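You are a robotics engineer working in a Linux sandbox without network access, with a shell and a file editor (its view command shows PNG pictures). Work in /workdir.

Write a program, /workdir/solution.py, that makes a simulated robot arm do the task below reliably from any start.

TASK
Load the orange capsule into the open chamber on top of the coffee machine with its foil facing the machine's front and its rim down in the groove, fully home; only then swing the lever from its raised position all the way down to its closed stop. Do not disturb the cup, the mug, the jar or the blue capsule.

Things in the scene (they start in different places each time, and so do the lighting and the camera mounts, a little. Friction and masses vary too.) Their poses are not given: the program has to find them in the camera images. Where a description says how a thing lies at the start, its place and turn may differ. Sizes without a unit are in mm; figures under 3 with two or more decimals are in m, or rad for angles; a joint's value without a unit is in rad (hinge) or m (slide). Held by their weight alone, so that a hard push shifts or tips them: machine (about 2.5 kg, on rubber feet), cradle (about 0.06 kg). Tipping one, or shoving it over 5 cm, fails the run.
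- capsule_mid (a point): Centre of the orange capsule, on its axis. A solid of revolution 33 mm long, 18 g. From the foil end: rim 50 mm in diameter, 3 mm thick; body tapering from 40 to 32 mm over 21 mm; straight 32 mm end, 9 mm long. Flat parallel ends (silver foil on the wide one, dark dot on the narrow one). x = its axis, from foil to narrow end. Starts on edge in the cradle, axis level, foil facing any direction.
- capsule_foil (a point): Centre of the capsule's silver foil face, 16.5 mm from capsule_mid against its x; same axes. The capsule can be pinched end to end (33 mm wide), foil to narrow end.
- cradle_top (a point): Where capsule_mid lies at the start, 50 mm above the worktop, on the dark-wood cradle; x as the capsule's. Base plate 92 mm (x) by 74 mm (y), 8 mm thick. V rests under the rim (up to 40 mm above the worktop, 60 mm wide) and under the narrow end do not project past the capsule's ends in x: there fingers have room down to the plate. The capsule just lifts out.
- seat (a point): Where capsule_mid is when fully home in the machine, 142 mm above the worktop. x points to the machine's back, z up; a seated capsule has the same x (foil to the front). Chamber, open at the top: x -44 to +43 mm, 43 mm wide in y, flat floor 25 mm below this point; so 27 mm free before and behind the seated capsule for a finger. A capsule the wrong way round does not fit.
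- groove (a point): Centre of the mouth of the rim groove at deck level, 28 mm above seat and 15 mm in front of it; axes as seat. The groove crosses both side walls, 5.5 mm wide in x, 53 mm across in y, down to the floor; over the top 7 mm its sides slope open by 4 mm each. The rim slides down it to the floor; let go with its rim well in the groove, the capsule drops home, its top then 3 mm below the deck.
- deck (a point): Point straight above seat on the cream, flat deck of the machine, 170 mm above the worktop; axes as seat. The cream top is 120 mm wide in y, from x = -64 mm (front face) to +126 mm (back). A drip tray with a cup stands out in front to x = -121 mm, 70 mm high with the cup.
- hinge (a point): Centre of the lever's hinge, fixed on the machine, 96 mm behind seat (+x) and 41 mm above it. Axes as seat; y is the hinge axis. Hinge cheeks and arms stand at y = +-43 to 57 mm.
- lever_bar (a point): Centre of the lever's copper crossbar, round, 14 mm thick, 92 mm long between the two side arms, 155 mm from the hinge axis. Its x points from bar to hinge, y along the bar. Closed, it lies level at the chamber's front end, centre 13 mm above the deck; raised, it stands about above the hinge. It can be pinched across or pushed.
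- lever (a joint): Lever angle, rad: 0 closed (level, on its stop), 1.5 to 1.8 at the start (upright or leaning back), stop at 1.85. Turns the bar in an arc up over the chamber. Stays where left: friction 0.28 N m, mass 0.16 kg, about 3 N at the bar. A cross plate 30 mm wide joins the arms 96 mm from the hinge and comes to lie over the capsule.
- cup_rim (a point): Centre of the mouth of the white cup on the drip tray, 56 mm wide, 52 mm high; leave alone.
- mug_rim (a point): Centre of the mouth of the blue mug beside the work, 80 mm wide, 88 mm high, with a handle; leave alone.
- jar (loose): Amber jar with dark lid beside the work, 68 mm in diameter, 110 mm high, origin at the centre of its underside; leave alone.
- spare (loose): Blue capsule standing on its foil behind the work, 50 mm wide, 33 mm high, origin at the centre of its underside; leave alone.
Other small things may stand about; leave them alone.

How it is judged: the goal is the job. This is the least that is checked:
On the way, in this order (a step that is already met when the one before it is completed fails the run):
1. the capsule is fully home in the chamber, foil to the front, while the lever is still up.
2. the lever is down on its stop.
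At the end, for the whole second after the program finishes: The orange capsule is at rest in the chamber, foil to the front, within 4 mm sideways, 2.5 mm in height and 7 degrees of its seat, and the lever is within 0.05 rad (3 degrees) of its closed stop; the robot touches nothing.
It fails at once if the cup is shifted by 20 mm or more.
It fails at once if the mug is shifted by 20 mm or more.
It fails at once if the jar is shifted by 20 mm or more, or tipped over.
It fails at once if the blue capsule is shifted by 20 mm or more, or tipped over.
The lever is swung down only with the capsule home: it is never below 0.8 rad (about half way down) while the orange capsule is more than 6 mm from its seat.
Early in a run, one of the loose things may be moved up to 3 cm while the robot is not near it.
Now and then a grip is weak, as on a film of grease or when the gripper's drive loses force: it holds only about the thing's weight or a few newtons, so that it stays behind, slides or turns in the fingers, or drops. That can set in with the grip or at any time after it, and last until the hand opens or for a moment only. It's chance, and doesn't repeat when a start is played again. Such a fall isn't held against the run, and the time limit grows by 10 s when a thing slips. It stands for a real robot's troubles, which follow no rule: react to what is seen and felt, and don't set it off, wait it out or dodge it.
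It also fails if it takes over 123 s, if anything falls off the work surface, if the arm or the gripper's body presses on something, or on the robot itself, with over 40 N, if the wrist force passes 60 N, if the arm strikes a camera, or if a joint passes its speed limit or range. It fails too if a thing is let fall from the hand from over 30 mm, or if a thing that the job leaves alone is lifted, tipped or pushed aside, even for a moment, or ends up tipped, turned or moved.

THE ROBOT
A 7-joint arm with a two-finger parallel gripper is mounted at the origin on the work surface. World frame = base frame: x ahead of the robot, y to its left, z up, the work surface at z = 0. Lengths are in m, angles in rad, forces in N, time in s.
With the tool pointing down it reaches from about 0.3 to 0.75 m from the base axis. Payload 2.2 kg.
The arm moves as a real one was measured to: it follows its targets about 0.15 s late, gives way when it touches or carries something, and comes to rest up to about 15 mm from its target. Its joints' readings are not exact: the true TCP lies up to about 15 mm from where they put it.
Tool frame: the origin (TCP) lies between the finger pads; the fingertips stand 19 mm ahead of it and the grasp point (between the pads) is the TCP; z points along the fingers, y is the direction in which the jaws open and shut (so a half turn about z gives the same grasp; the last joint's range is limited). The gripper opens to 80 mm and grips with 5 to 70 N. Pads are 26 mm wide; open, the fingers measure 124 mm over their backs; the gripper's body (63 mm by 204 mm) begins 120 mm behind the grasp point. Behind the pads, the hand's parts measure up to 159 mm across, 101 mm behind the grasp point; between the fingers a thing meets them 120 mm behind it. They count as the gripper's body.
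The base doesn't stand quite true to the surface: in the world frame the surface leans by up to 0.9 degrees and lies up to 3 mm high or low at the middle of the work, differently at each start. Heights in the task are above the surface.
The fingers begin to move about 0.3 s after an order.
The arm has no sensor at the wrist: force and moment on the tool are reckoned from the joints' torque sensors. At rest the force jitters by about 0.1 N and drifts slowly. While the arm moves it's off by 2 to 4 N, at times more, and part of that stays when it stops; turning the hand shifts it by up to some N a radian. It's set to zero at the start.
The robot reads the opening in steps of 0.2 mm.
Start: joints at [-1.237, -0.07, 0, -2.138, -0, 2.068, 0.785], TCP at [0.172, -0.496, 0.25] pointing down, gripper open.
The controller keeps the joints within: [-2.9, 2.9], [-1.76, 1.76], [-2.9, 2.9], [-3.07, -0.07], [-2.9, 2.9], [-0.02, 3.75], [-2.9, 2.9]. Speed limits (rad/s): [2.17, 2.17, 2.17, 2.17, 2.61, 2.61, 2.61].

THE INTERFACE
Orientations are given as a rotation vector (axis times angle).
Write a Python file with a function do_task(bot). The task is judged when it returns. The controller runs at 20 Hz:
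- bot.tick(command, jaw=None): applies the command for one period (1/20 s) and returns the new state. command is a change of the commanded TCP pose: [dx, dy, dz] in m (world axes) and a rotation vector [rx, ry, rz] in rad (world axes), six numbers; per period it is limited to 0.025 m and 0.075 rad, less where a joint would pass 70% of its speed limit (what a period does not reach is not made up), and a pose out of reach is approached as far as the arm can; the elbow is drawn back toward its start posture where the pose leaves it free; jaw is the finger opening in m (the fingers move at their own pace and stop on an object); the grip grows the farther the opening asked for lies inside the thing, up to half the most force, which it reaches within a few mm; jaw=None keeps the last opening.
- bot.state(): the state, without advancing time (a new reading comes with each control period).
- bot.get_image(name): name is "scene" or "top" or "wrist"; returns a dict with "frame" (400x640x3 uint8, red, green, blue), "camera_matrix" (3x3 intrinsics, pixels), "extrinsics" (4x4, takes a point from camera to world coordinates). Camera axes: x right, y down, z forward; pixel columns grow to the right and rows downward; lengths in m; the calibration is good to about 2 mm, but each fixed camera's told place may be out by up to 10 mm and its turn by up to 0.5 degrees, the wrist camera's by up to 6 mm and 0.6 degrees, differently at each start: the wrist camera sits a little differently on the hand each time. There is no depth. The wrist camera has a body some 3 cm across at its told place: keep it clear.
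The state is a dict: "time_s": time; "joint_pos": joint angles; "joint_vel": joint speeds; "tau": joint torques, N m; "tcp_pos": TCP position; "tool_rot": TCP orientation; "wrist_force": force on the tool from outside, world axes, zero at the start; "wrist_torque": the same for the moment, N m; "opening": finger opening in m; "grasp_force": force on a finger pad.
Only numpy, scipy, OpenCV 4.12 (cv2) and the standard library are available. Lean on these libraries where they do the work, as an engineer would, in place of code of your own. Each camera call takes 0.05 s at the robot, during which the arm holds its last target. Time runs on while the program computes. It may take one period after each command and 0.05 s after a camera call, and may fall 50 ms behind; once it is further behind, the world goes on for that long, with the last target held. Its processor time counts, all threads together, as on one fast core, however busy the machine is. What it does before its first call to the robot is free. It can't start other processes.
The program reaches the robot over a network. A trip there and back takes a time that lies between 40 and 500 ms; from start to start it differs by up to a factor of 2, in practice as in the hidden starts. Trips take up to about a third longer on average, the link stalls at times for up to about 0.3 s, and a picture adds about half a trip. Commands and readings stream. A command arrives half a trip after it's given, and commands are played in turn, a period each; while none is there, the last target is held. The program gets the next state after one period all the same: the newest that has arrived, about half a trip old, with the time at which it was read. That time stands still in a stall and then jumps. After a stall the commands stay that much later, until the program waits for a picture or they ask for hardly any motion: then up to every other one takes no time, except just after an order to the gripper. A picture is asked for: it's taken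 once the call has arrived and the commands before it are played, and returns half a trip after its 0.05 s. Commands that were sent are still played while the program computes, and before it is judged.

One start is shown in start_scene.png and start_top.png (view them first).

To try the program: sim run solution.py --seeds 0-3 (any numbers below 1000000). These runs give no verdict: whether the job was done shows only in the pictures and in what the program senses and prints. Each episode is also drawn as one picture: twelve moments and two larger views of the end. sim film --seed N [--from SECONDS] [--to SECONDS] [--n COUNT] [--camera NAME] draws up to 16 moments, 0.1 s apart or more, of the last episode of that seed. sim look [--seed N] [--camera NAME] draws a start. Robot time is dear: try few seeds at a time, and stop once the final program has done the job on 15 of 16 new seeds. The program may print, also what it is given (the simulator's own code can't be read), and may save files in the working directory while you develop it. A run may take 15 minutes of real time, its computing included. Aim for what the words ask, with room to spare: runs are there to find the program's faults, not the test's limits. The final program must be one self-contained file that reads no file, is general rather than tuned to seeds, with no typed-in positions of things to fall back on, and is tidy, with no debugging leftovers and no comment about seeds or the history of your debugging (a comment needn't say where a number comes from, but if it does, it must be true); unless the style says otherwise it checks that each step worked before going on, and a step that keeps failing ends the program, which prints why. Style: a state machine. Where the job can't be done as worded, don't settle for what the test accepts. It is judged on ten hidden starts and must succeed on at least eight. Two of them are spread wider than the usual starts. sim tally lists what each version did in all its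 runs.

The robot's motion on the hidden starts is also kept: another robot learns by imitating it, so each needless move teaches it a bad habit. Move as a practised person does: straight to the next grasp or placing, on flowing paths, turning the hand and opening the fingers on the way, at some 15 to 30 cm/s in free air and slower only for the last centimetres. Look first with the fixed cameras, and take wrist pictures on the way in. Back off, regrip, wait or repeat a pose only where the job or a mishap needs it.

View /workdir/start_scene.png

View /workdir/start_top.png

```bash
cd /workdir; ls -la; sim --help; sim run --help; sim look --help; sim film --help; nproc; python3 -V
```

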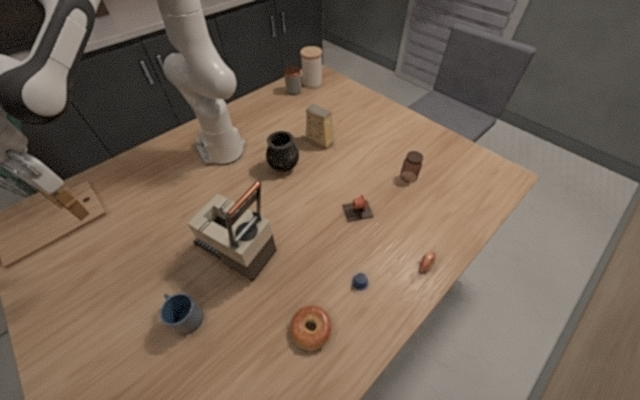

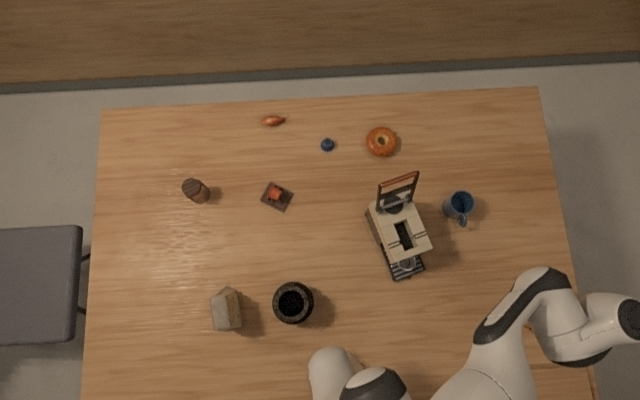

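```text
total 660
drwxr-xr-x  3 agent agent   4096 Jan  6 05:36 .
drwxr-xr-x 23 root  root    4096 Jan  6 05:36 ..
drwxr-xr-x  2 agent agent   4096 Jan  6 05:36 pics
-rw-r--r--  1 agent agent 355158 Jan  1  1970 start_scene.png
-rw-r--r--  1 agent agent 303295 Jan  1  1970 start_top.png
usage: sim [-h] {run,look,film,tally} ...

positional arguments:
  {run,look,film,tally}

options:
  -h, --help            show this help message and exit
usage: sim run [-h] [--seeds SEEDS] [--film] program

positional arguments:
  program

options:
  -h, --help     show this help message and exit
  --seeds SEEDS
  --film
usage: sim look [-h] [--seed SEED] [--camera CAMERA]

options:
  -h, --help       show this help message and exit
  --seed SEED
  --camera CAMERA
usage: sim film [-h] [--seed SEED] [--from START] [--to STOP] [--n N]
                [--camera CAMERA]

options:
  -h, --help       show this help message and exit
  --seed SEED
  --from START
  --to STOP
  --n N
  --camera CAMERA
4
Python 3.13.15
```

```bash
cd /workdir; for s in 0 1 2; do sim look --seed $s; done; sim look --seed 0 --camera wrist; ls -la pics; python3 -c "import cv2,scipy,numpy;print(cv2.__version__,scipy.__version__,numpy.__version__)"; python3 -c "import matplotlib"; sim tally
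```

```text
picture: /workdir/pics/look_1.png
picture: /workdir/pics/look_2.png
picture: /workdir/pics/look_3.png
picture: /workdir/pics/look_4.png
total 1360
drwxr-xr-x 2 agent agent   4096 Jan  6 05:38 .
drwxr-xr-x 3 agent agent   4096 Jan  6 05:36 ..
-rw-r--r-- 1 agent agent 345846 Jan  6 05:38 look_1.png
-rw-r--r-- 1 agent agent 359242 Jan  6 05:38 look_2.png
-rw-r--r-- 1 agent agent 352161 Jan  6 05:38 look_3.png
-rw-r--r-- 1 agent agent 323478 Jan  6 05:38 look_4.png
4.12.0 1.16.1 2.3.5
no runs yet
Traceback (most recent call last):
  File "<string>", line 1, in <module>
    import matplotlib
ModuleNotFoundError: No module named 'matplotlib'
```

```bash
cd /workdir; python3 -c "
import cv2,numpy as np
a=[cv2.imread(f'pics/look_{i}.png') for i in range(1,5)]
print([x.shape for x in a])
cv2.imwrite('m.png',np.vstack([np.hstack(a[:2]),np.hstack(a[2:])]))"
```

View /workdir/m.png

```text
[(400, 640, 3), (400, 640, 3), (400, 640, 3), (400, 640, 3)]
```

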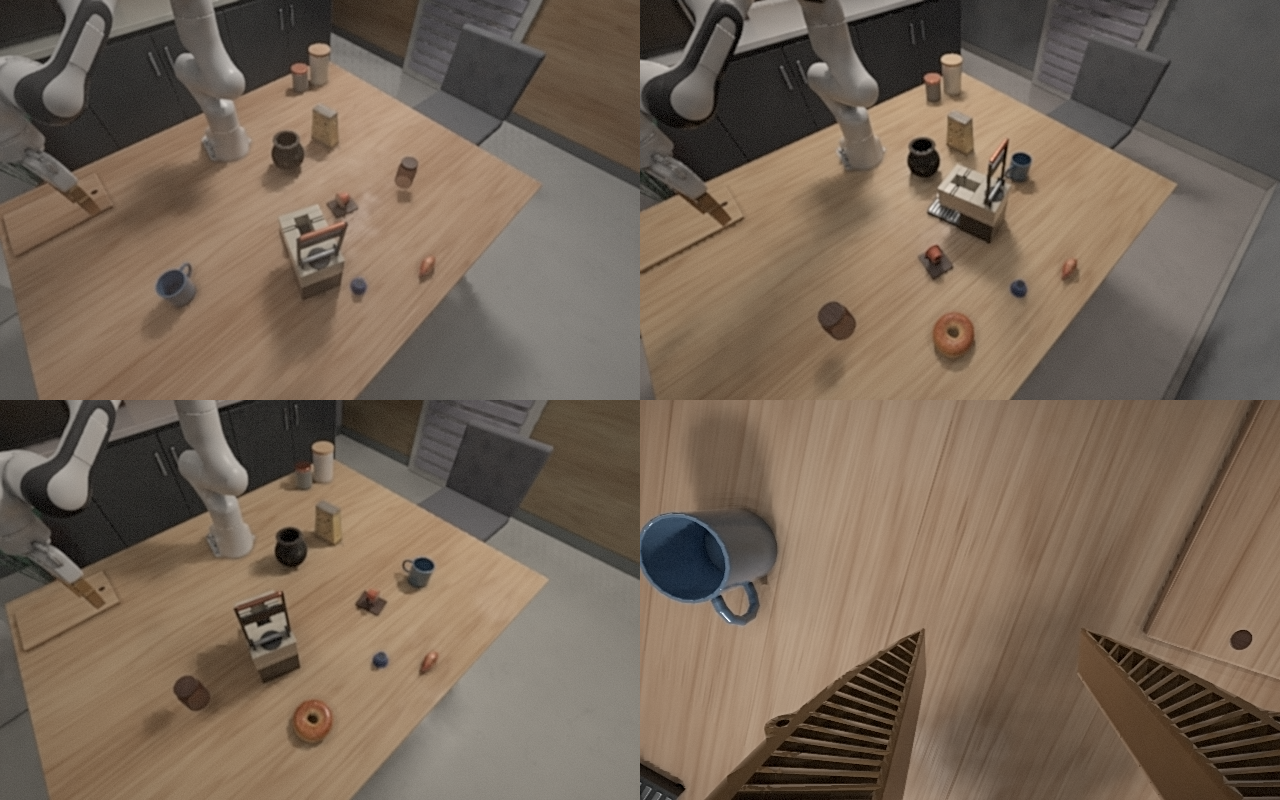

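```bash
cd /workdir; mkdir -p data; cat > probe0.py <<'E'
import numpy as np, pickle, time, os
def do_task(bot):
    d={}
    s=bot.state()
    for n in ("scene","top","wrist"):
        d[n]=bot.get_image(n)
        print(n, bot.state()["time_s"])
    d["state"]=bot.state()
    tag="%d"%(abs(d["top"]["extrinsics"][0][3])*1e7%100000)
    print("tag",tag)
    pickle.dump(d,open(f"/workdir/data/s_{tag}.pkl","wb"))
    np.set_printoptions(precision=4,suppress=True)
    for n in ("scene","top","wrist"):
        print(n,np.array(d[n]["camera_matrix"]),np.array(d[n]["extrinsics"]))
    print(d["state"])
E
time sim run probe0.py --seeds 0-1; ls data
```

```text
seed 0: ran (2.44 s)
  peaks (forces smoothed over 0.04 s; joint_speed as a share of its limit): {'wrist_N': 0.04, 'joint_speed': 0.0}
  printed:
    scene 0.2583
    top 0.6083
    wrist 1.0333
    tag 84793
    scene [[294.9603   0.     318.7713]
     [  0.     294.9603 192.1554]
     [  0.       0.       1.    ]] [[ 0.6619  0.5878 -0.4652  0.9199]
     [ 0.7496 -0.5119  0.4197 -0.3345]
     [ 0.0086 -0.6264 -0.7794  0.8724]
     [ 0.      0.      0.      1.    ]]
    top [[393.2192   0.     324.5176]
     [  0.     393.2192 198.0979]
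     [  0.       0.       1.    ]] [[-0.0268 -0.9737  0.2264  0.2785]
     [-0.9996  0.0285  0.0046  0.0049]
     [-0.0109 -0.2262 -0.974   1.3216]
     [ 0.      0.      0.      1.    ]]
    wrist [[378.1058   0.     322.784 ]
     [  0.     378.1058 194.3864]
     [  0.       0.       1.    ]] [[-0.9448 -0.3167 -0.0839  0.2136]
     [-0.3276  0.913   0.2432 -0.5613]
     [-0.0004  0.2572 -0.9663  0.4165]
     [ 0.      0.      0.      1.    ]]
    {'time_s': 1.0333, 'joint_pos': array([-1.237 , -0.068 , -0.    , -2.1377,  0.    ,  2.068 ,  0.785 ]), 'joint_vel': array([-0.0006, -0.0005,  0.001 , -0.0007, -0.0004,  0.0002, -0.0001]), 'tau': array([ -0.074 , -27.9106,  -0.147 ,  22.7724,   0.6136,   2.4117,
             0.0247]), 'tcp_pos': array([ 0.172 , -0.4961,  0.2492]), 'tool_rot': array([-2.5588,  1.821 ,  0.0021]), 'wrist_force': array([ 0.0842, -0.1945,  0.0645]), 'wrist_torque': array([-0.0409, -0.0036, -0.0128]), 'grasp_force': 0.0, 'opening': 0.0804}
seed 1: ran (2.53 s)
  peaks (forces smoothed over 0.04 s; joint_speed as a share of its limit): {'wrist_N': 0.06, 'joint_speed': 0.0}
  printed:
    scene 0.2833
    top 0.6667
    wrist 1.1083
    tag 14323
    scene [[294.9603   0.     318.7713]
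     [  0.     294.9603 192.1554]
     [  0.       0.       1.    ]] [[ 0.685   0.5452 -0.4832  0.9349]
     [ 0.7285 -0.5148  0.4519 -0.349 ]
     [-0.0023 -0.6616 -0.7498  0.8273]
     [ 0.      0.      0.      1.    ]]
    top [[393.2192   0.     324.5176]
     [  0.     393.2192 198.0979]
     [  0.       0.       1.    ]] [[-0.0386 -0.9744  0.2214  0.2714]
     [-0.9992  0.0399  0.0013  0.0288]
     [-0.0101 -0.2212 -0.9752  1.3406]
     [ 0.      0.      0.      1.    ]]
    wrist [[378.1058   0.     322.784 ]
     [  0.     378.1058 194.3864]
     [  0.       0.       1.    ]] [[-0.9448 -0.3166 -0.0839  0.2136]
     [-0.3276  0.913   0.2432 -0.5613]
     [-0.0004  0.2572 -0.9663  0.4165]
     [ 0.      0.      0.      1.    ]]
    {'time_s': 1.1083, 'joint_pos': array([-1.237 , -0.068 , -0.    , -2.1377,  0.    ,  2.068 ,  0.785 ]), 'joint_vel': array([ 0.0003, -0.0007, -0.0001,  0.0006,  0.0002, -0.001 ,  0.0003]), 'tau': array([  0.3826, -28.0955,   0.3801,  22.9205,   0.525 ,   2.3964,
            -0.094 ]), 'tcp_pos': array([ 0.172 , -0.4961,  0.2492]), 'tool_rot': array([-2.5588,  1.821 ,  0.0021]), 'wrist_force': array([-0.2267,  0.2391, -0.0068]), 'wrist_torque': array([ 0.0133,  0.005 , -0.02  ]), 'grasp_force': 0.0, 'opening': 0.0804}
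2 run
s_14323.pkl
s_84793.pkl

real	0m3.945s
user	0m0.035s
sys	0m0.004s
```

```bash
cd /workdir; mv data/s_84793.pkl data/s0.pkl; mv data/s_14323.pkl data/s1.pkl; sim run probe0.py --seeds 2-23 > o.txt; python3 - <<'E'
import re,os
t=open('o.txt').read()
for s,g in re.findall(r'seed (\d+): ran.*?tag (\d+)',t,re.S): os.rename(f'data/s_{g}.pkl',f'data/s{s}.pkl')
import pickle,cv2,numpy as np
ims=[pickle.load(open(f'data/s{i}.pkl','rb'))['top']['frame'][90:340,130:530,::-1] for i in range(24)]
cv2.imwrite('m.png',np.vstack([np.hstack(ims[i*4:i*4+4]) for i in range(6)]))
from scipy.spatial.transform import Rotation as R
d=pickle.load(open('data/s0.pkl','rb'))
T=np.eye(4);T[:3,:3]=R.from_rotvec(d['state']['tool_rot']).as_matrix();T[:3,3]=d['state']['tcp_pos']
np.set_printoptions(precision=4,suppress=True)
print(T);print(np.linalg.inv(T)@d['wrist']['extrinsics']); print(d['wrist'].keys())
E
grep -E "wrist [0-9]" o.txt | tr '\n' ' '
```

View /workdir/m.png

```text
[[ 0.3276 -0.9448 -0.0005  0.172 ]
 [-0.9448 -0.3276  0.0016 -0.4961]
 [-0.0016 -0.     -1.      0.2492]
 [ 0.      0.      0.      1.    ]]
[[-0.0001 -0.9668 -0.2556  0.075 ]
 [ 1.      0.     -0.0004 -0.0179]
 [ 0.0004 -0.2556  0.9668 -0.1675]
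 [ 0.      0.      0.      1.    ]]
dict_keys(['frame', 'camera_matrix', 'extrinsics'])
    wrist 1.2     wrist 1.3917     wrist 1.125     wrist 1.4167     wrist 0.95     wrist 1.275     wrist 0.8583     wrist 1.0667     wrist 0.9083     wrist 1.3     wrist 0.9833     wrist 0.9     wrist 0.9833     wrist 1.2917     wrist 1.5     wrist 1.1     wrist 1.15     wrist 1.0167     wrist 1.2667     wrist 0.9167     wrist 1.5     wrist 0.9333
```

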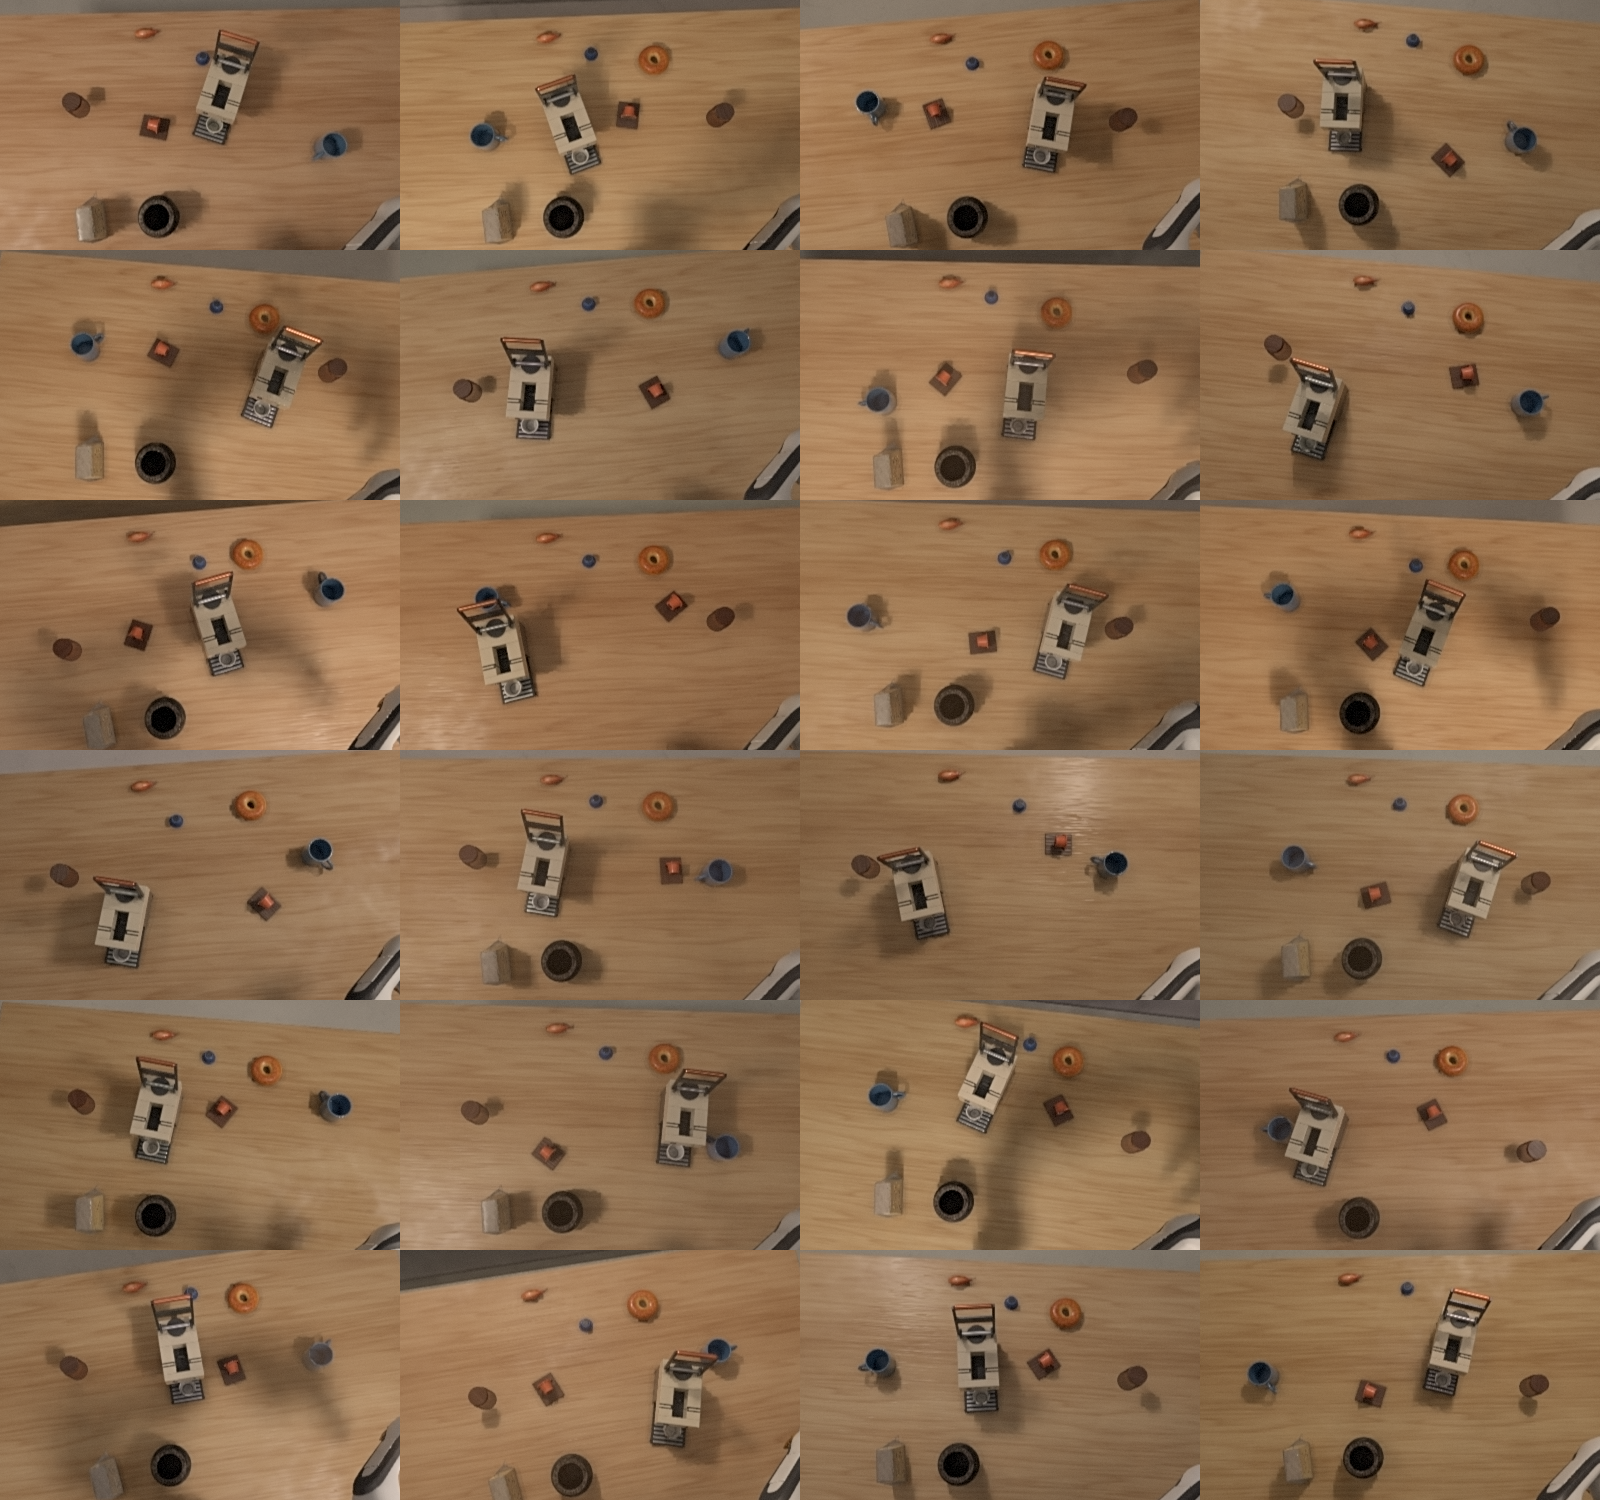

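```bash
cd /workdir; cat > util.py <<'E'
import pickle,cv2,numpy as np
np.set_printoptions(precision=4,suppress=True,linewidth=160)
def load(n): return pickle.load(open(f'/workdir/data/{n}.pkl','rb'))
def ortho(im,z,x0,x1,y0,y1,res):
    K=np.array(im['camera_matrix']);T=np.linalg.inv(np.array(im['extrinsics']))
    A=np.array([[0,-res,x1],[-res,0,y1],[0,0,z],[0,0,1]])
    H=K@T[:3]@A
    return cv2.warpPerspective(im['frame'],H,(int((y1-y0)/res),int((x1-x0)/res)),flags=cv2.INTER_CUBIC|cv2.WARP_INVERSE_MAP)
def grid(ims,n,f='/workdir/m.png'):
    ims=list(ims)
    while len(ims)%n: ims.append(np.zeros_like(ims[0]))
    cv2.imwrite(f,np.vstack([np.hstack(ims[i:i+n]) for i in range(0,len(ims),n)])[...,::-1])
E
python3 - <<'E'
from util import *
ims=[]
for s,(u,v) in [(0,(260,110)),(1,(255,140)),(11,(270,150)),(20,(240,125))]:
    ims.append(cv2.resize(load(f's{s}')['top']['frame'][v:v+130,u:u+150],None,fx=5,fy=5,interpolation=cv2.INTER_CUBIC))
grid(ims,2)
E
```

View /workdir/m.png

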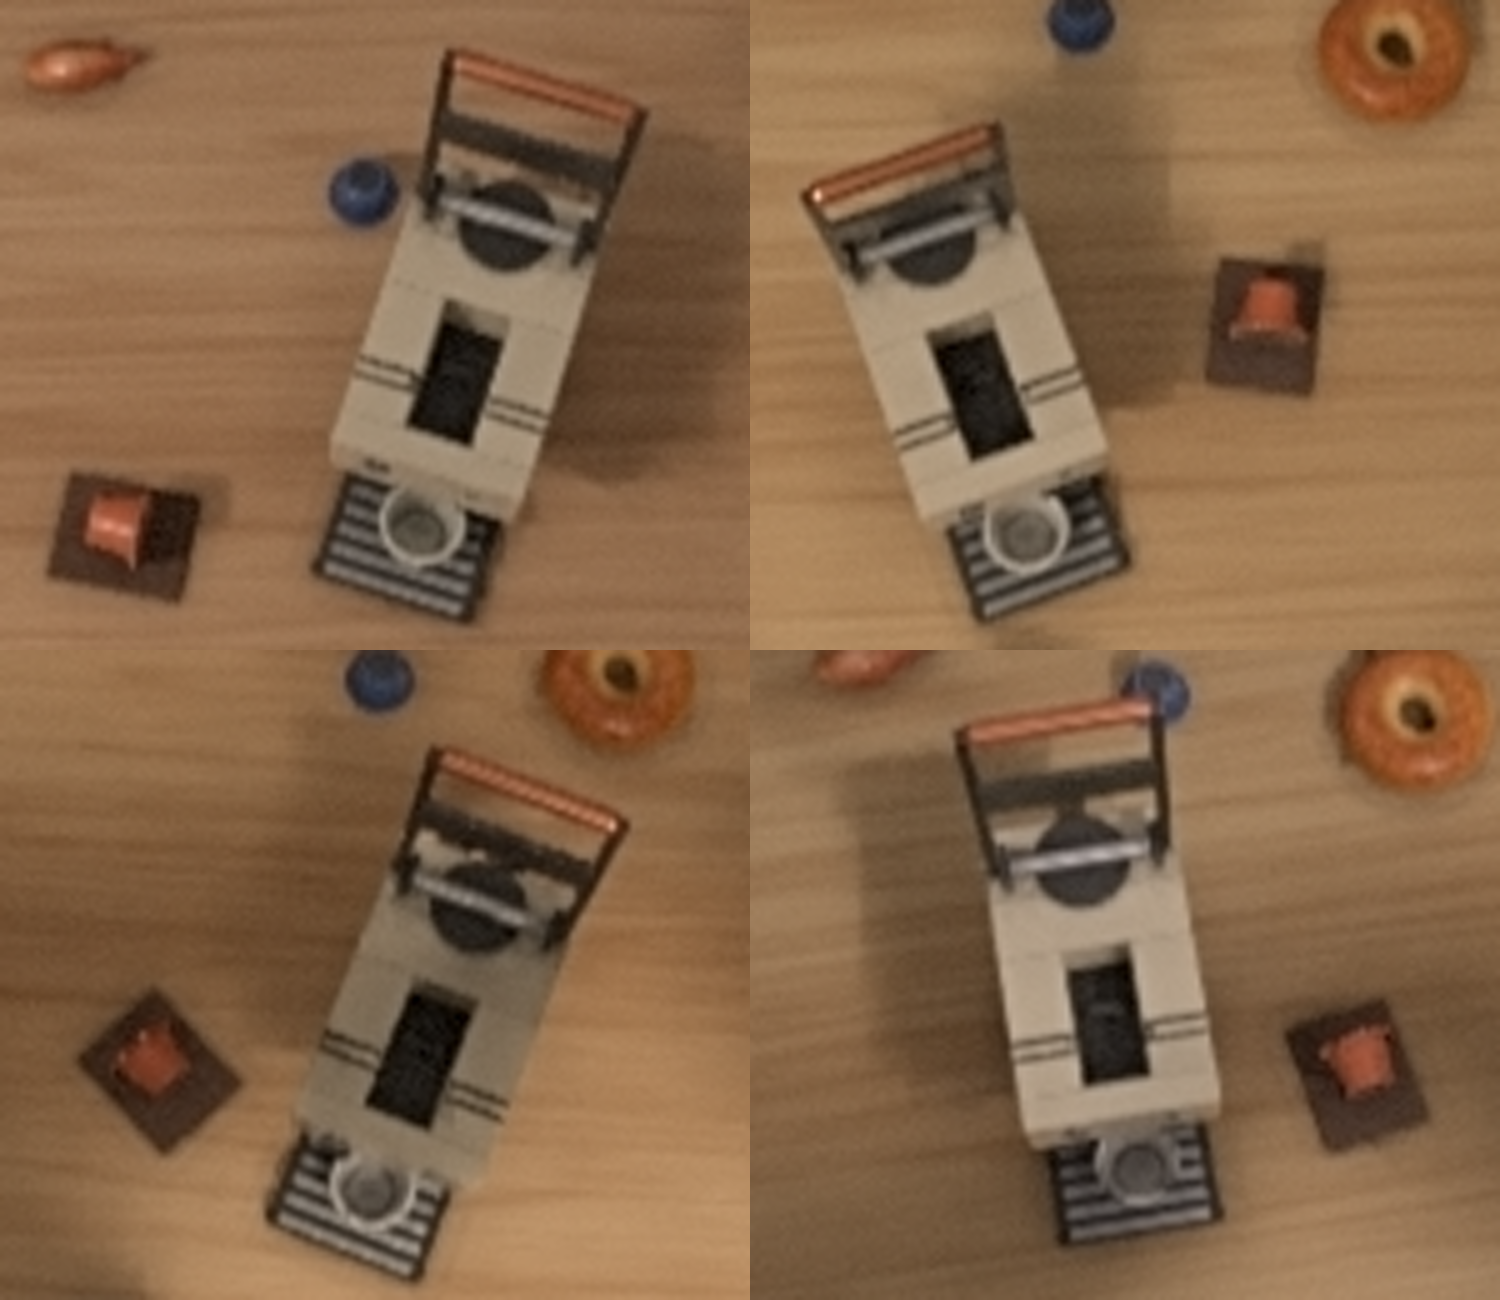

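```bash
cd /workdir; python3 - <<'E'
from util import *
ims=[]
for s in (0,1,6,11,14,18):
    f=load(f's{s}')['top']['frame'][90:340,130:530].astype(np.float32)+8
    L=np.log(cv2.GaussianBlur(f,(0,0),0.7))
    rg=L[...,0]-L[...,1]; gb=L[...,1]-L[...,2]
    print(s,np.median(rg),np.median(gb),np.median(f,axis=(0,1)))
    g=lambda a:np.repeat(np.clip(a,0,255).astype(np.uint8)[...,None],3,2)
    ims+=[(f-8).astype(np.uint8),g(rg*300),g(gb*300+30),g((rg-gb)*400+80)]
grid(ims,4)
E
```

View /workdir/m.png

```text
0 0.2713058 0.30634832 [154. 118.  87.]
1 0.24562097 0.35168266 [161. 125.  88.]
6 0.25655055 0.32424498 [166. 128.  92.]
11 0.27739072 0.3613193 [162. 123.  87.]
14 0.2434504 0.32452416 [146. 114.  83.]
18 0.22257352 0.33416128 [156. 124.  89.]
```

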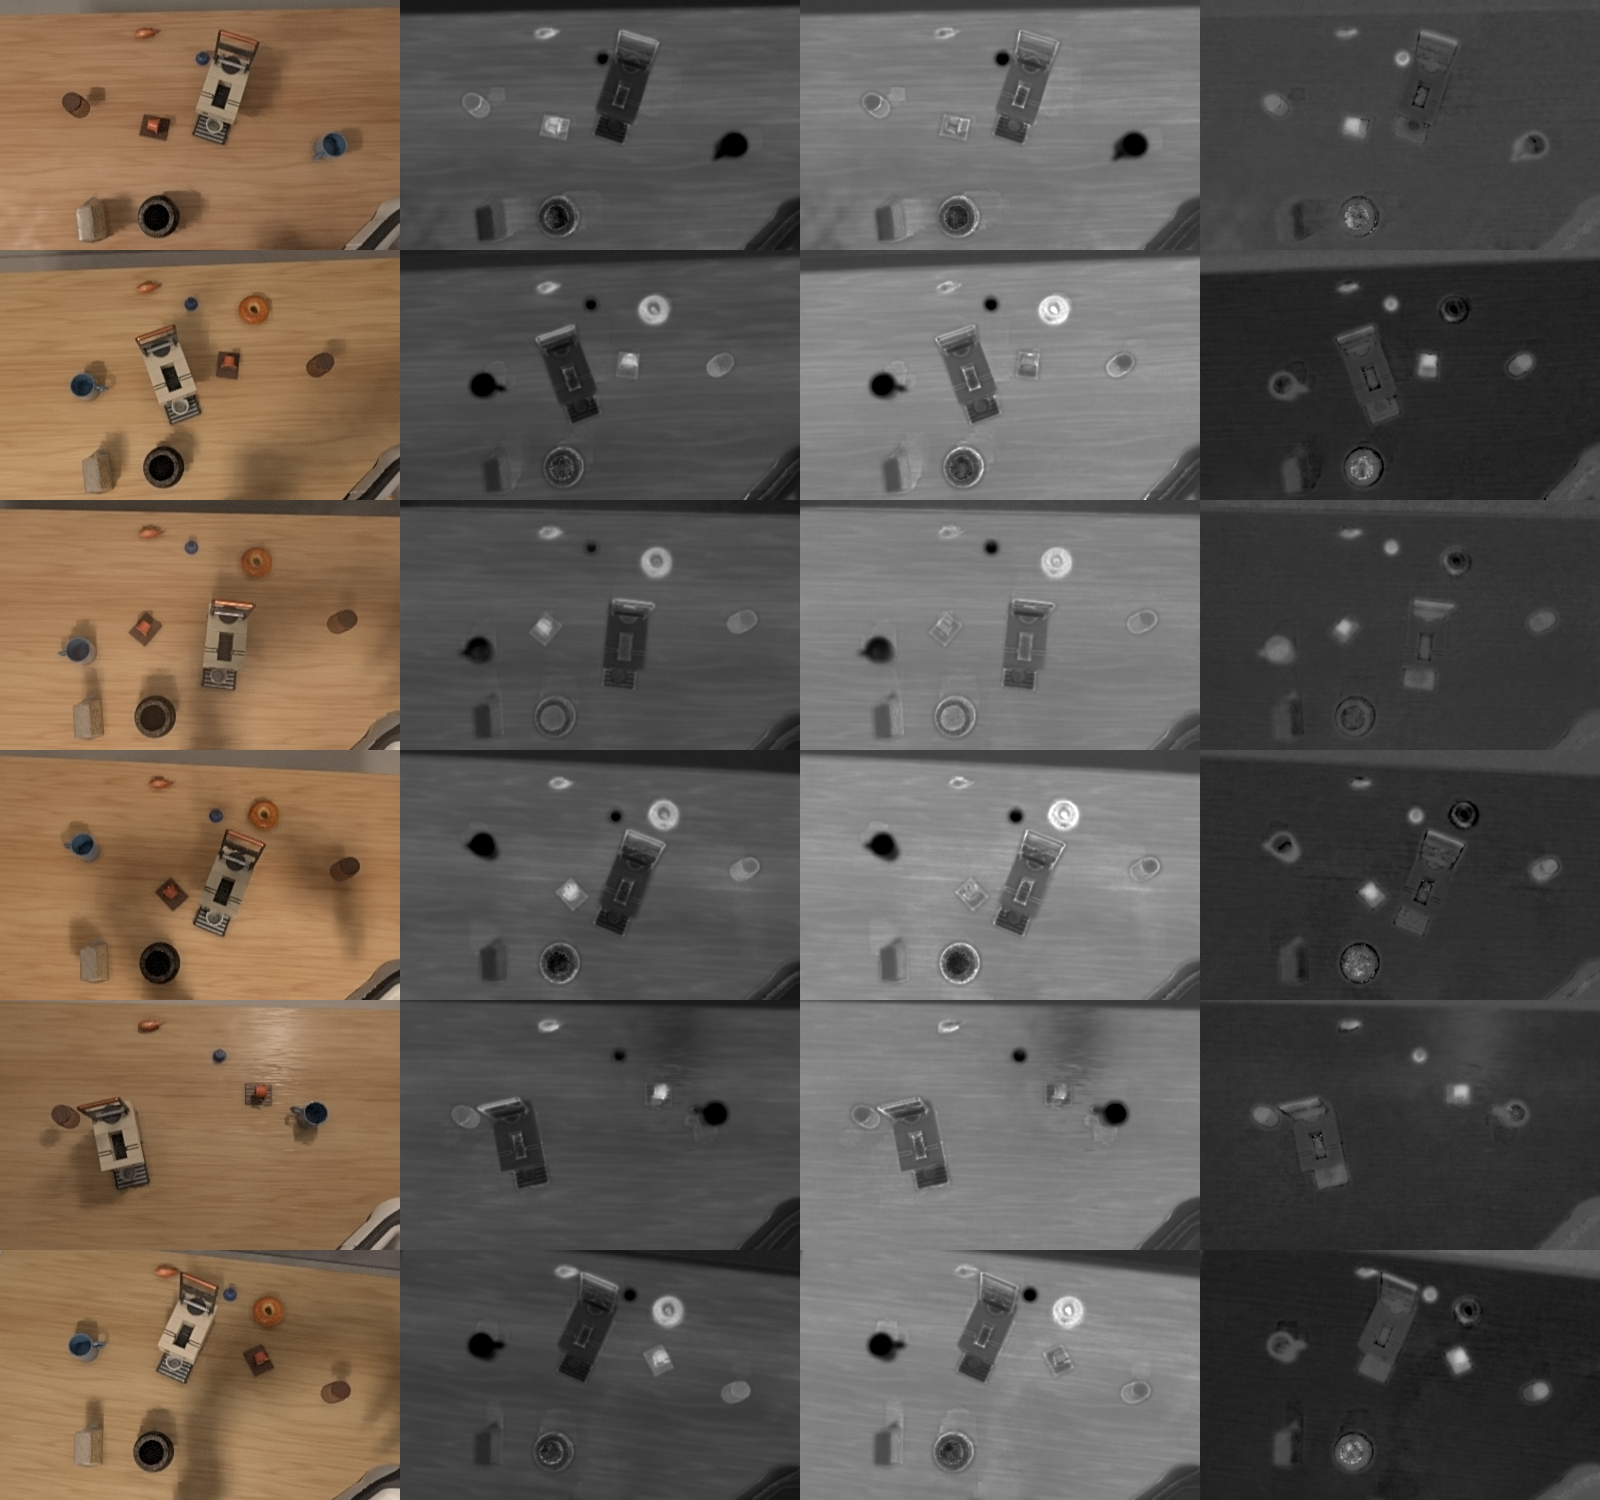

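```bash
cd /workdir; cat > vis.py <<'E'
import cv2
import numpy as np
from scipy import ndimage
from scipy.optimize import least_squares
from scipy.spatial.transform import Rotation as Rot
MM=1e-3
SEAT_Z=0.142; DECK=0.028; CRADLE_Z=0.05
HINGE=np.array([0.096,0,0.041]); ARM=0.155
PROFILE=np.array([(-16.5,25),(-13.5,25),(-13.5,20),(7.5,16),(16.5,16)])*MM

def pose(p, rot=None):
    T=np.eye(4); T[:3,3]=p
    if rot is not None: T[:3,:3]=rot.as_matrix()
    return T
def level(p,yaw):
    c,s=np.cos(yaw),np.sin(yaw)
    return np.array([[c,-s,0,p[0]],[s,c,0,p[1]],[0,0,1,p[2]],[0,0,0,1.]])
def apply(T,P): return np.asarray(P)@T[:3,:3].T+T[:3,3]
def heading(T): return np.arctan2(T[1,0],T[0,0])
def sample(img,uv):
    m=np.asarray(uv,np.float32); shape=m.shape[:-1]
    m=m.reshape(-1,shape[-1],2)
    return cv2.remap(img,m,None,cv2.INTER_LINEAR,borderMode=cv2.BORDER_REPLICATE).reshape(shape+img.shape[2:])
class View:
    def __init__(s,im):
        s.rgb=np.asarray(im['frame'],np.float32); s.K=np.array(im['camera_matrix']); s.T=np.array(im['extrinsics'])
        s.grey=cv2.cvtColor(s.rgb,cv2.COLOR_RGB2GRAY)
        L=cv2.log(cv2.GaussianBlur(s.rgb,(0,0),0.7)+8)
        s.red=L[...,0]-L[...,1]; s.yellow=L[...,1]-L[...,2]
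    def project(s,P):
        c=(np.asarray(P)-s.T[:3,3])@s.T[:3,:3]@s.K.T
        return c[...,:2]/np.maximum(c[...,2:],1e-3)
    def at_height(s,uv,z):
        d=s.T[:3,:3]@np.linalg.solve(s.K,[uv[0],uv[1],1.])
        return s.T[:3,3]+d*(z-s.T[2,3])/d[2]
    def scale(s,p): return s.K[0,0]/((p-s.T[:3,3])@s.T[:3,2])
def peaks(v,score,z,n):
    r,c=np.nonzero((score==cv2.dilate(score,np.ones((13,13))))&(score>0))
    out=[]
    for i in np.argsort(-score[r,c]):
        p=v.at_height((c[i],r[i]),z)
        if p[0]>0.15 and 0.28<np.hypot(*p[:2])<0.82: out.append(p)
        if len(out)==n: break
    return out
def find_machine(v):
    g=np.log(v.grey+20)
    sc=cv2.blur(g,(35,35))-cv2.blur(g,(11,11))
    x,y=np.meshgrid(np.arange(-58,90,6.),np.arange(-54,55,6.)); x=x.ravel();y=y.ravel()
    dark=((x>-44)&(x<43)&(abs(y)<21.5))|(np.hypot(x-96,y)<30)
    keep=~((x>28)&(x<43)&(abs(y)<21.5))
    P=np.c_[x,y,0*x][keep]*MM; t=-dark[keep].astype(float); t-=t.mean(); t/=np.linalg.norm(t)
    def search(p,yaws,step,n):
        o=np.array([(i,j,0) for i in range(-n,n+1) for j in range(-n,n+1)])*step
        shift=v.project(p+o)-v.project(p)
        uv=np.array([v.project(apply(level(p,a),P)) for a in yaws])
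        val=sample(g,uv[:,None]+shift[None,:,None]); val-=val.mean(-1,keepdims=True)
        s=val@t/(np.linalg.norm(val,axis=-1)+1e-6)
        i,j=np.unravel_index(s.argmax(),s.shape)
        return s[i,j],p+o[j],yaws[i]
    c=sorted([search(p,np.radians(np.arange(-180,180,10)),0.006,1) for p in peaks(v,sc,SEAT_Z+DECK,10)],key=lambda r:-r[0])
    c=sorted([search(p,a+np.radians(np.arange(-8,9,2)),0.003,3) for _,p,a in c[:3]],key=lambda r:-r[0])
    s,p,a=c[0]
    return level(p-[0,0,DECK],a),s,c[1][0]
def bar_at(a):
    a=np.asarray(a,float)
    return HINGE+ARM*np.stack([-np.cos(a),0*a,np.sin(a)],-1)
def lever_angle(v,M):
    A=np.arange(0,1.9,0.01)
    P=bar_at(A)[:,None]+np.outer(np.linspace(-.04,.04,17),[0,1,0])
    s=np.sort(sample(v.red,v.project(apply(M,P))),1)[:,2:12].mean(1)
    s=ndimage.gaussian_filter1d(s,2)
    return A[s.argmax()],s.max()
RING=np.array([(0,np.cos(a),np.sin(a)) for a in np.linspace(0,2*np.pi,24,endpoint=False)])
RINGS=np.array([RING*r+[x,0,0] for x,r in PROFILE])
def box(x0,x1,y,z0,z1): return np.array([(a,b,c) for a in(x0,x1) for b in(-y,y) for c in(z0,z1)])*MM
PLATE=box(-46,46,37,-50,-42)
def cradle_residual(v,centre):
    half=int(0.07*v.scale(centre)); up=4; n=2*half+1
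    c=np.round(v.project(centre)); o=c-half
    patch=cv2.GaussianBlur(cv2.getRectSubPix(v.rgb,(n,n),tuple(c)),(0,0),0.6).reshape(-1,3)
    def res(q):
        T=level([q[0],q[1],CRADLE_Z],q[2]); im=np.zeros((n*up,n*up,3),np.uint8)
        def fill(P,col):
            uv=((v.project(apply(T,P.reshape(-1,3)))-o+0.5)*up-0.5)*16
            cv2.fillConvexPoly(im,cv2.convexHull(uv.astype(np.int32)),col,cv2.LINE_8,4)
        fill(PLATE,(255,0,0))
        for i in (0,2,3): fill(RINGS[i:i+2],(0,255,0))
        if (v.T[:3,3]-T[:3,3])@T[:3,0]<-0.0165: fill(RINGS[0]*[1,.9,.9],(0,0,255))
        A=cv2.GaussianBlur(cv2.resize(im,(n,n),interpolation=cv2.INTER_AREA).astype(np.float32)/255,(0,0),0.8).reshape(-1,3)
        A=np.c_[A,1-A.sum(1)]
        col=np.linalg.solve(A.T@A+1e-2*np.eye(4),A.T@patch)
        e=patch-A@col
        return np.r_[e[:,0],2*(e[:,0]-e[:,1])]
    return res
def descend(res,q,h,n):
    q=np.array(q,float)
    for _ in range(n):
        r=res(q); J=np.array([(res(q+d)-res(q-d))/2 for d in np.diag(h)]).T
        q-=np.clip(np.linalg.lstsq(J,r,rcond=None)[0],-3,3)*h
    return np.mean(res(q)**2),q
def find_capsule(v):
    o=2*v.red-v.yellow; g=np.log(v.rgb[...,0]+20)
    sc=(cv2.blur(o,(9,9))-np.median(o[::4,::4])).clip(0)*(cv2.blur(g,(9,9))-cv2.blur(g,(23,23))+0.15).clip(0)
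    ps=peaks(v,sc,CRADLE_Z,2)
    p=ps[0]; sv=[float(sample(sc,v.project(x)[None])[0]) for x in ps]
    res=cradle_residual(v,p)
    A=np.radians(np.arange(0,360,15)); a=A[np.argmin([np.mean(res([p[0],p[1],a])**2) for a in A])]
    f=sorted([descend(res,[p[0],p[1],a+k],np.array([.0015,.0015,.05]),3) for k in (0,np.pi,np.pi/2,-np.pi/2)],key=lambda r:r[0])
    q=f[0][1]
    return level([q[0],q[1],CRADLE_Z],q[2]),[x[0] for x in f],sv
E
cat > t1.py <<'E'
from util import *; from vis import *; import time
ims=[]
for s in range(24):
    d=load(f's{s}'); t=time.process_time(); v=View(d['top']); M,s1,s2=find_machine(v); t1=time.process_time(); la=lever_angle(v,M); C,f,sv=find_capsule(v); t2=time.process_time()
    rel=apply(np.linalg.inv(M),C[:3,3])
    print(s,M[:2,3],'%.0f d%.2f'%(np.degrees(heading(M)),np.arctan2(M[1,3],M[0,3])-heading(M)),'%.2f %.2f'%(s1,s2),'lev %.2f %.2f'%la,C[:2,3],'%.0f'%np.degrees(heading(C)),np.round(f),np.round(sv,2),'rel',rel[:2],'%.2f %.2f'%(t1-t,t2-t1))
    for v in (v,View(d['scene'])):
        c=np.round(v.project(C[:3,3])); im=cv2.resize(cv2.getRectSubPix(v.rgb,(41,41),tuple(c)),None,fx=5,fy=5,interpolation=cv2.INTER_CUBIC).clip(0,255).astype(np.uint8)
        uv=((v.project(apply(C,[[0,0,0],[.05,0,0]]))-c+20.5)*5).astype(int); cv2.arrowedLine(im,tuple(uv[0]),tuple(uv[1]),(0,255,0)); ims.append(im)
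grid(ims,8)
E
OMP_NUM_THREADS=1 python3 t1.py
```

View /workdir/m.png

```text
0 [ 0.5878 -0.0713] -20 d0.23 0.95 0.66 lev 1.73 0.44 [0.5232 0.1482] 77 [ 88. 126. 332. 358.] [0.39 0.08] rel [-0.1358  0.1842] 0.06 0.03
1 [0.4851 0.1064] 18 d-0.10 0.96 0.65 lev 1.54 0.43 [ 0.5476 -0.0824] -10 [145. 189. 244. 257.] [0.36 0.08] rel [ 0.0011 -0.1988] 0.04 0.03
2 [ 0.4794 -0.1502] -18 d0.01 0.91 0.64 lev 1.52 0.48 [0.5914 0.2136] -162 [153. 170. 273. 275.] [0.33 0.09] rel [-0.0059  0.3807] 0.05 0.03
3 [0.5128 0.1999] 4 d0.30 0.90 0.70 lev 1.48 0.42 [ 0.3948 -0.1581] -132 [ 73.  87. 285. 294.] [0.34 0.09] rel [-0.1427 -0.3489] 0.05 0.03
4 [ 0.4961 -0.2175] -18 d-0.10 0.92 0.64 lev 1.64 0.41 [0.5941 0.151 ] -112 [132. 149. 258. 278.] [0.38 0.1 ] rel [-0.0206  0.3807] 0.05 0.03
5 [0.4421 0.2184] -8 d0.60 0.90 0.68 lev 1.75 0.39 [ 0.434  -0.1766] -155 [ 78.  98. 221. 253.] [0.45 0.09] rel [ 0.047  -0.3923] 0.05 0.03
6 [ 0.4388 -0.0823] -6 d-0.08 0.94 0.66 lev 1.57 0.42 [0.5074 0.178 ] -36 [ 70.  92. 242. 267.] [0.25 0.08] rel [0.0411 0.266 ] 0.05 0.03
7 [0.3513 0.2667] -8 d0.79 0.87 0.69 lev 1.64 0.43 [ 0.5463 -0.2023] 105 [127. 132. 195. 200.] [0.36 0.11] rel [ 0.2584 -0.4373] 0.05 0.03
8 [ 0.4714 -0.071 ] 12 d-0.36 0.93 0.68 lev 1.71 0.43 [0.5026 0.1964] -23 [ 53.  77. 243. 244.] [0.41 0.09] rel [0.0861 0.2551] 0.05 0.03
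9 [0.4177 0.3074] 10 d0.46 0.90 0.78 lev 1.74 0.40 [ 0.5942 -0.2483] 126 [ 85. 118. 242. 245.] [0.4  0.15] rel [ 0.0774 -0.5779] 0.05 0.03
10 [ 0.4487 -0.2063] -14 d-0.19 0.92 0.81 lev 1.63 0.42 [0.434  0.0494] 98 [ 59.  72. 284. 289.] [0.32 0.08] rel [-0.0761  0.2446] 0.05 0.03
11 [ 0.4387 -0.058 ] -20 d0.22 0.95 0.66 lev 1.77 0.43 [0.4415 0.1106] -134 [105. 107. 244. 244.] [0.32 0.07] rel [-0.0551  0.1593] 0.05 0.03
12 [0.3578 0.2511] -12 d0.82 0.83 0.66 lev 1.58 0.43 [ 0.4009 -0.2032] -138 [149. 160. 233. 249.] [0.33 0.12] rel [ 0.1367 -0.4355] 0.05 0.03
13 [0.5081 0.1937] -8 d0.50 0.93 0.64 lev 1.79 0.42 [ 0.5388 -0.2317] -177 [ 66.  79. 135. 150.] [0.31 0.08] rel [ 0.0897 -0.417 ] 0.06 0.03
14 [0.405  0.2466] 16 d0.27 0.88 0.64 lev 1.53 0.44 [ 0.6111 -0.2007] 91 [168. 181. 241. 253.] [0.28 0.06] rel [ 0.0749 -0.4868] 0.05 0.03
15 [ 0.4345 -0.2002] -18 d-0.12 0.88 0.63 lev 1.55 0.41 [0.4335 0.1026] -73 [ 71.  75. 190. 191.] [0.33 0.11] rel [-0.0946  0.2877] 0.05 0.03
16 [0.5116 0.1512] -6 d0.39 0.89 0.64 lev 1.70 0.44 [ 0.585  -0.0637] 144 [114. 127. 182. 199.] [0.38 0.11] rel [ 0.0954 -0.206 ] 0.05 0.03
17 [ 0.4923 -0.2297] -6 d-0.33 0.89 0.77 lev 1.59 0.39 [0.3997 0.1975] 57 [ 83. 101. 192. 197.] [0.27 0.08] rel [-0.1368  0.4152] 0.04 0.03
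18 [0.5782 0.0833] 162 d-2.68 0.81 0.67 lev 1.34 0.15 [ 0.5745 -0.1761] 32 [ 32.  49. 118. 126.] [0.36 0.12] rel [-0.0766  0.2478] 0.05 0.03
19 [0.468  0.2691] -16 d0.80 0.81 0.64 lev 1.58 0.40 [ 0.5717 -0.1108] 26 [ 82. 107. 194. 207.] [0.31 0.1 ] rel [ 0.2043 -0.3366] 0.04 0.03
20 [0.5382 0.0427] 0 d0.08 0.94 0.78 lev 1.78 0.42 [ 0.5064 -0.1261] -169 [ 87. 100. 201. 210.] [0.43 0.11] rel [-0.0317 -0.1688] 0.04 0.03
21 [ 0.3915 -0.2132] -18 d-0.18 0.89 0.63 lev 1.63 0.45 [0.5218 0.1811] -156 [ 76.  82. 250. 250.] [0.25 0.15] rel [0.0021 0.4153] 0.05 0.03
22 [0.5139 0.0803] 6 d0.05 0.91 0.70 lev 1.73 0.43 [ 0.5661 -0.135 ] 124 [124. 140. 186. 193.] [0.36 0.12] rel [ 0.0294 -0.2196] 0.05 0.03
23 [ 0.5516 -0.162 ] -18 d0.03 0.88 0.66 lev 1.65 0.47 [0.4368 0.1024] -108 [115. 130. 167. 176.] [0.4  0.08] rel [-0.1909  0.2159] 0.04 0.03
```

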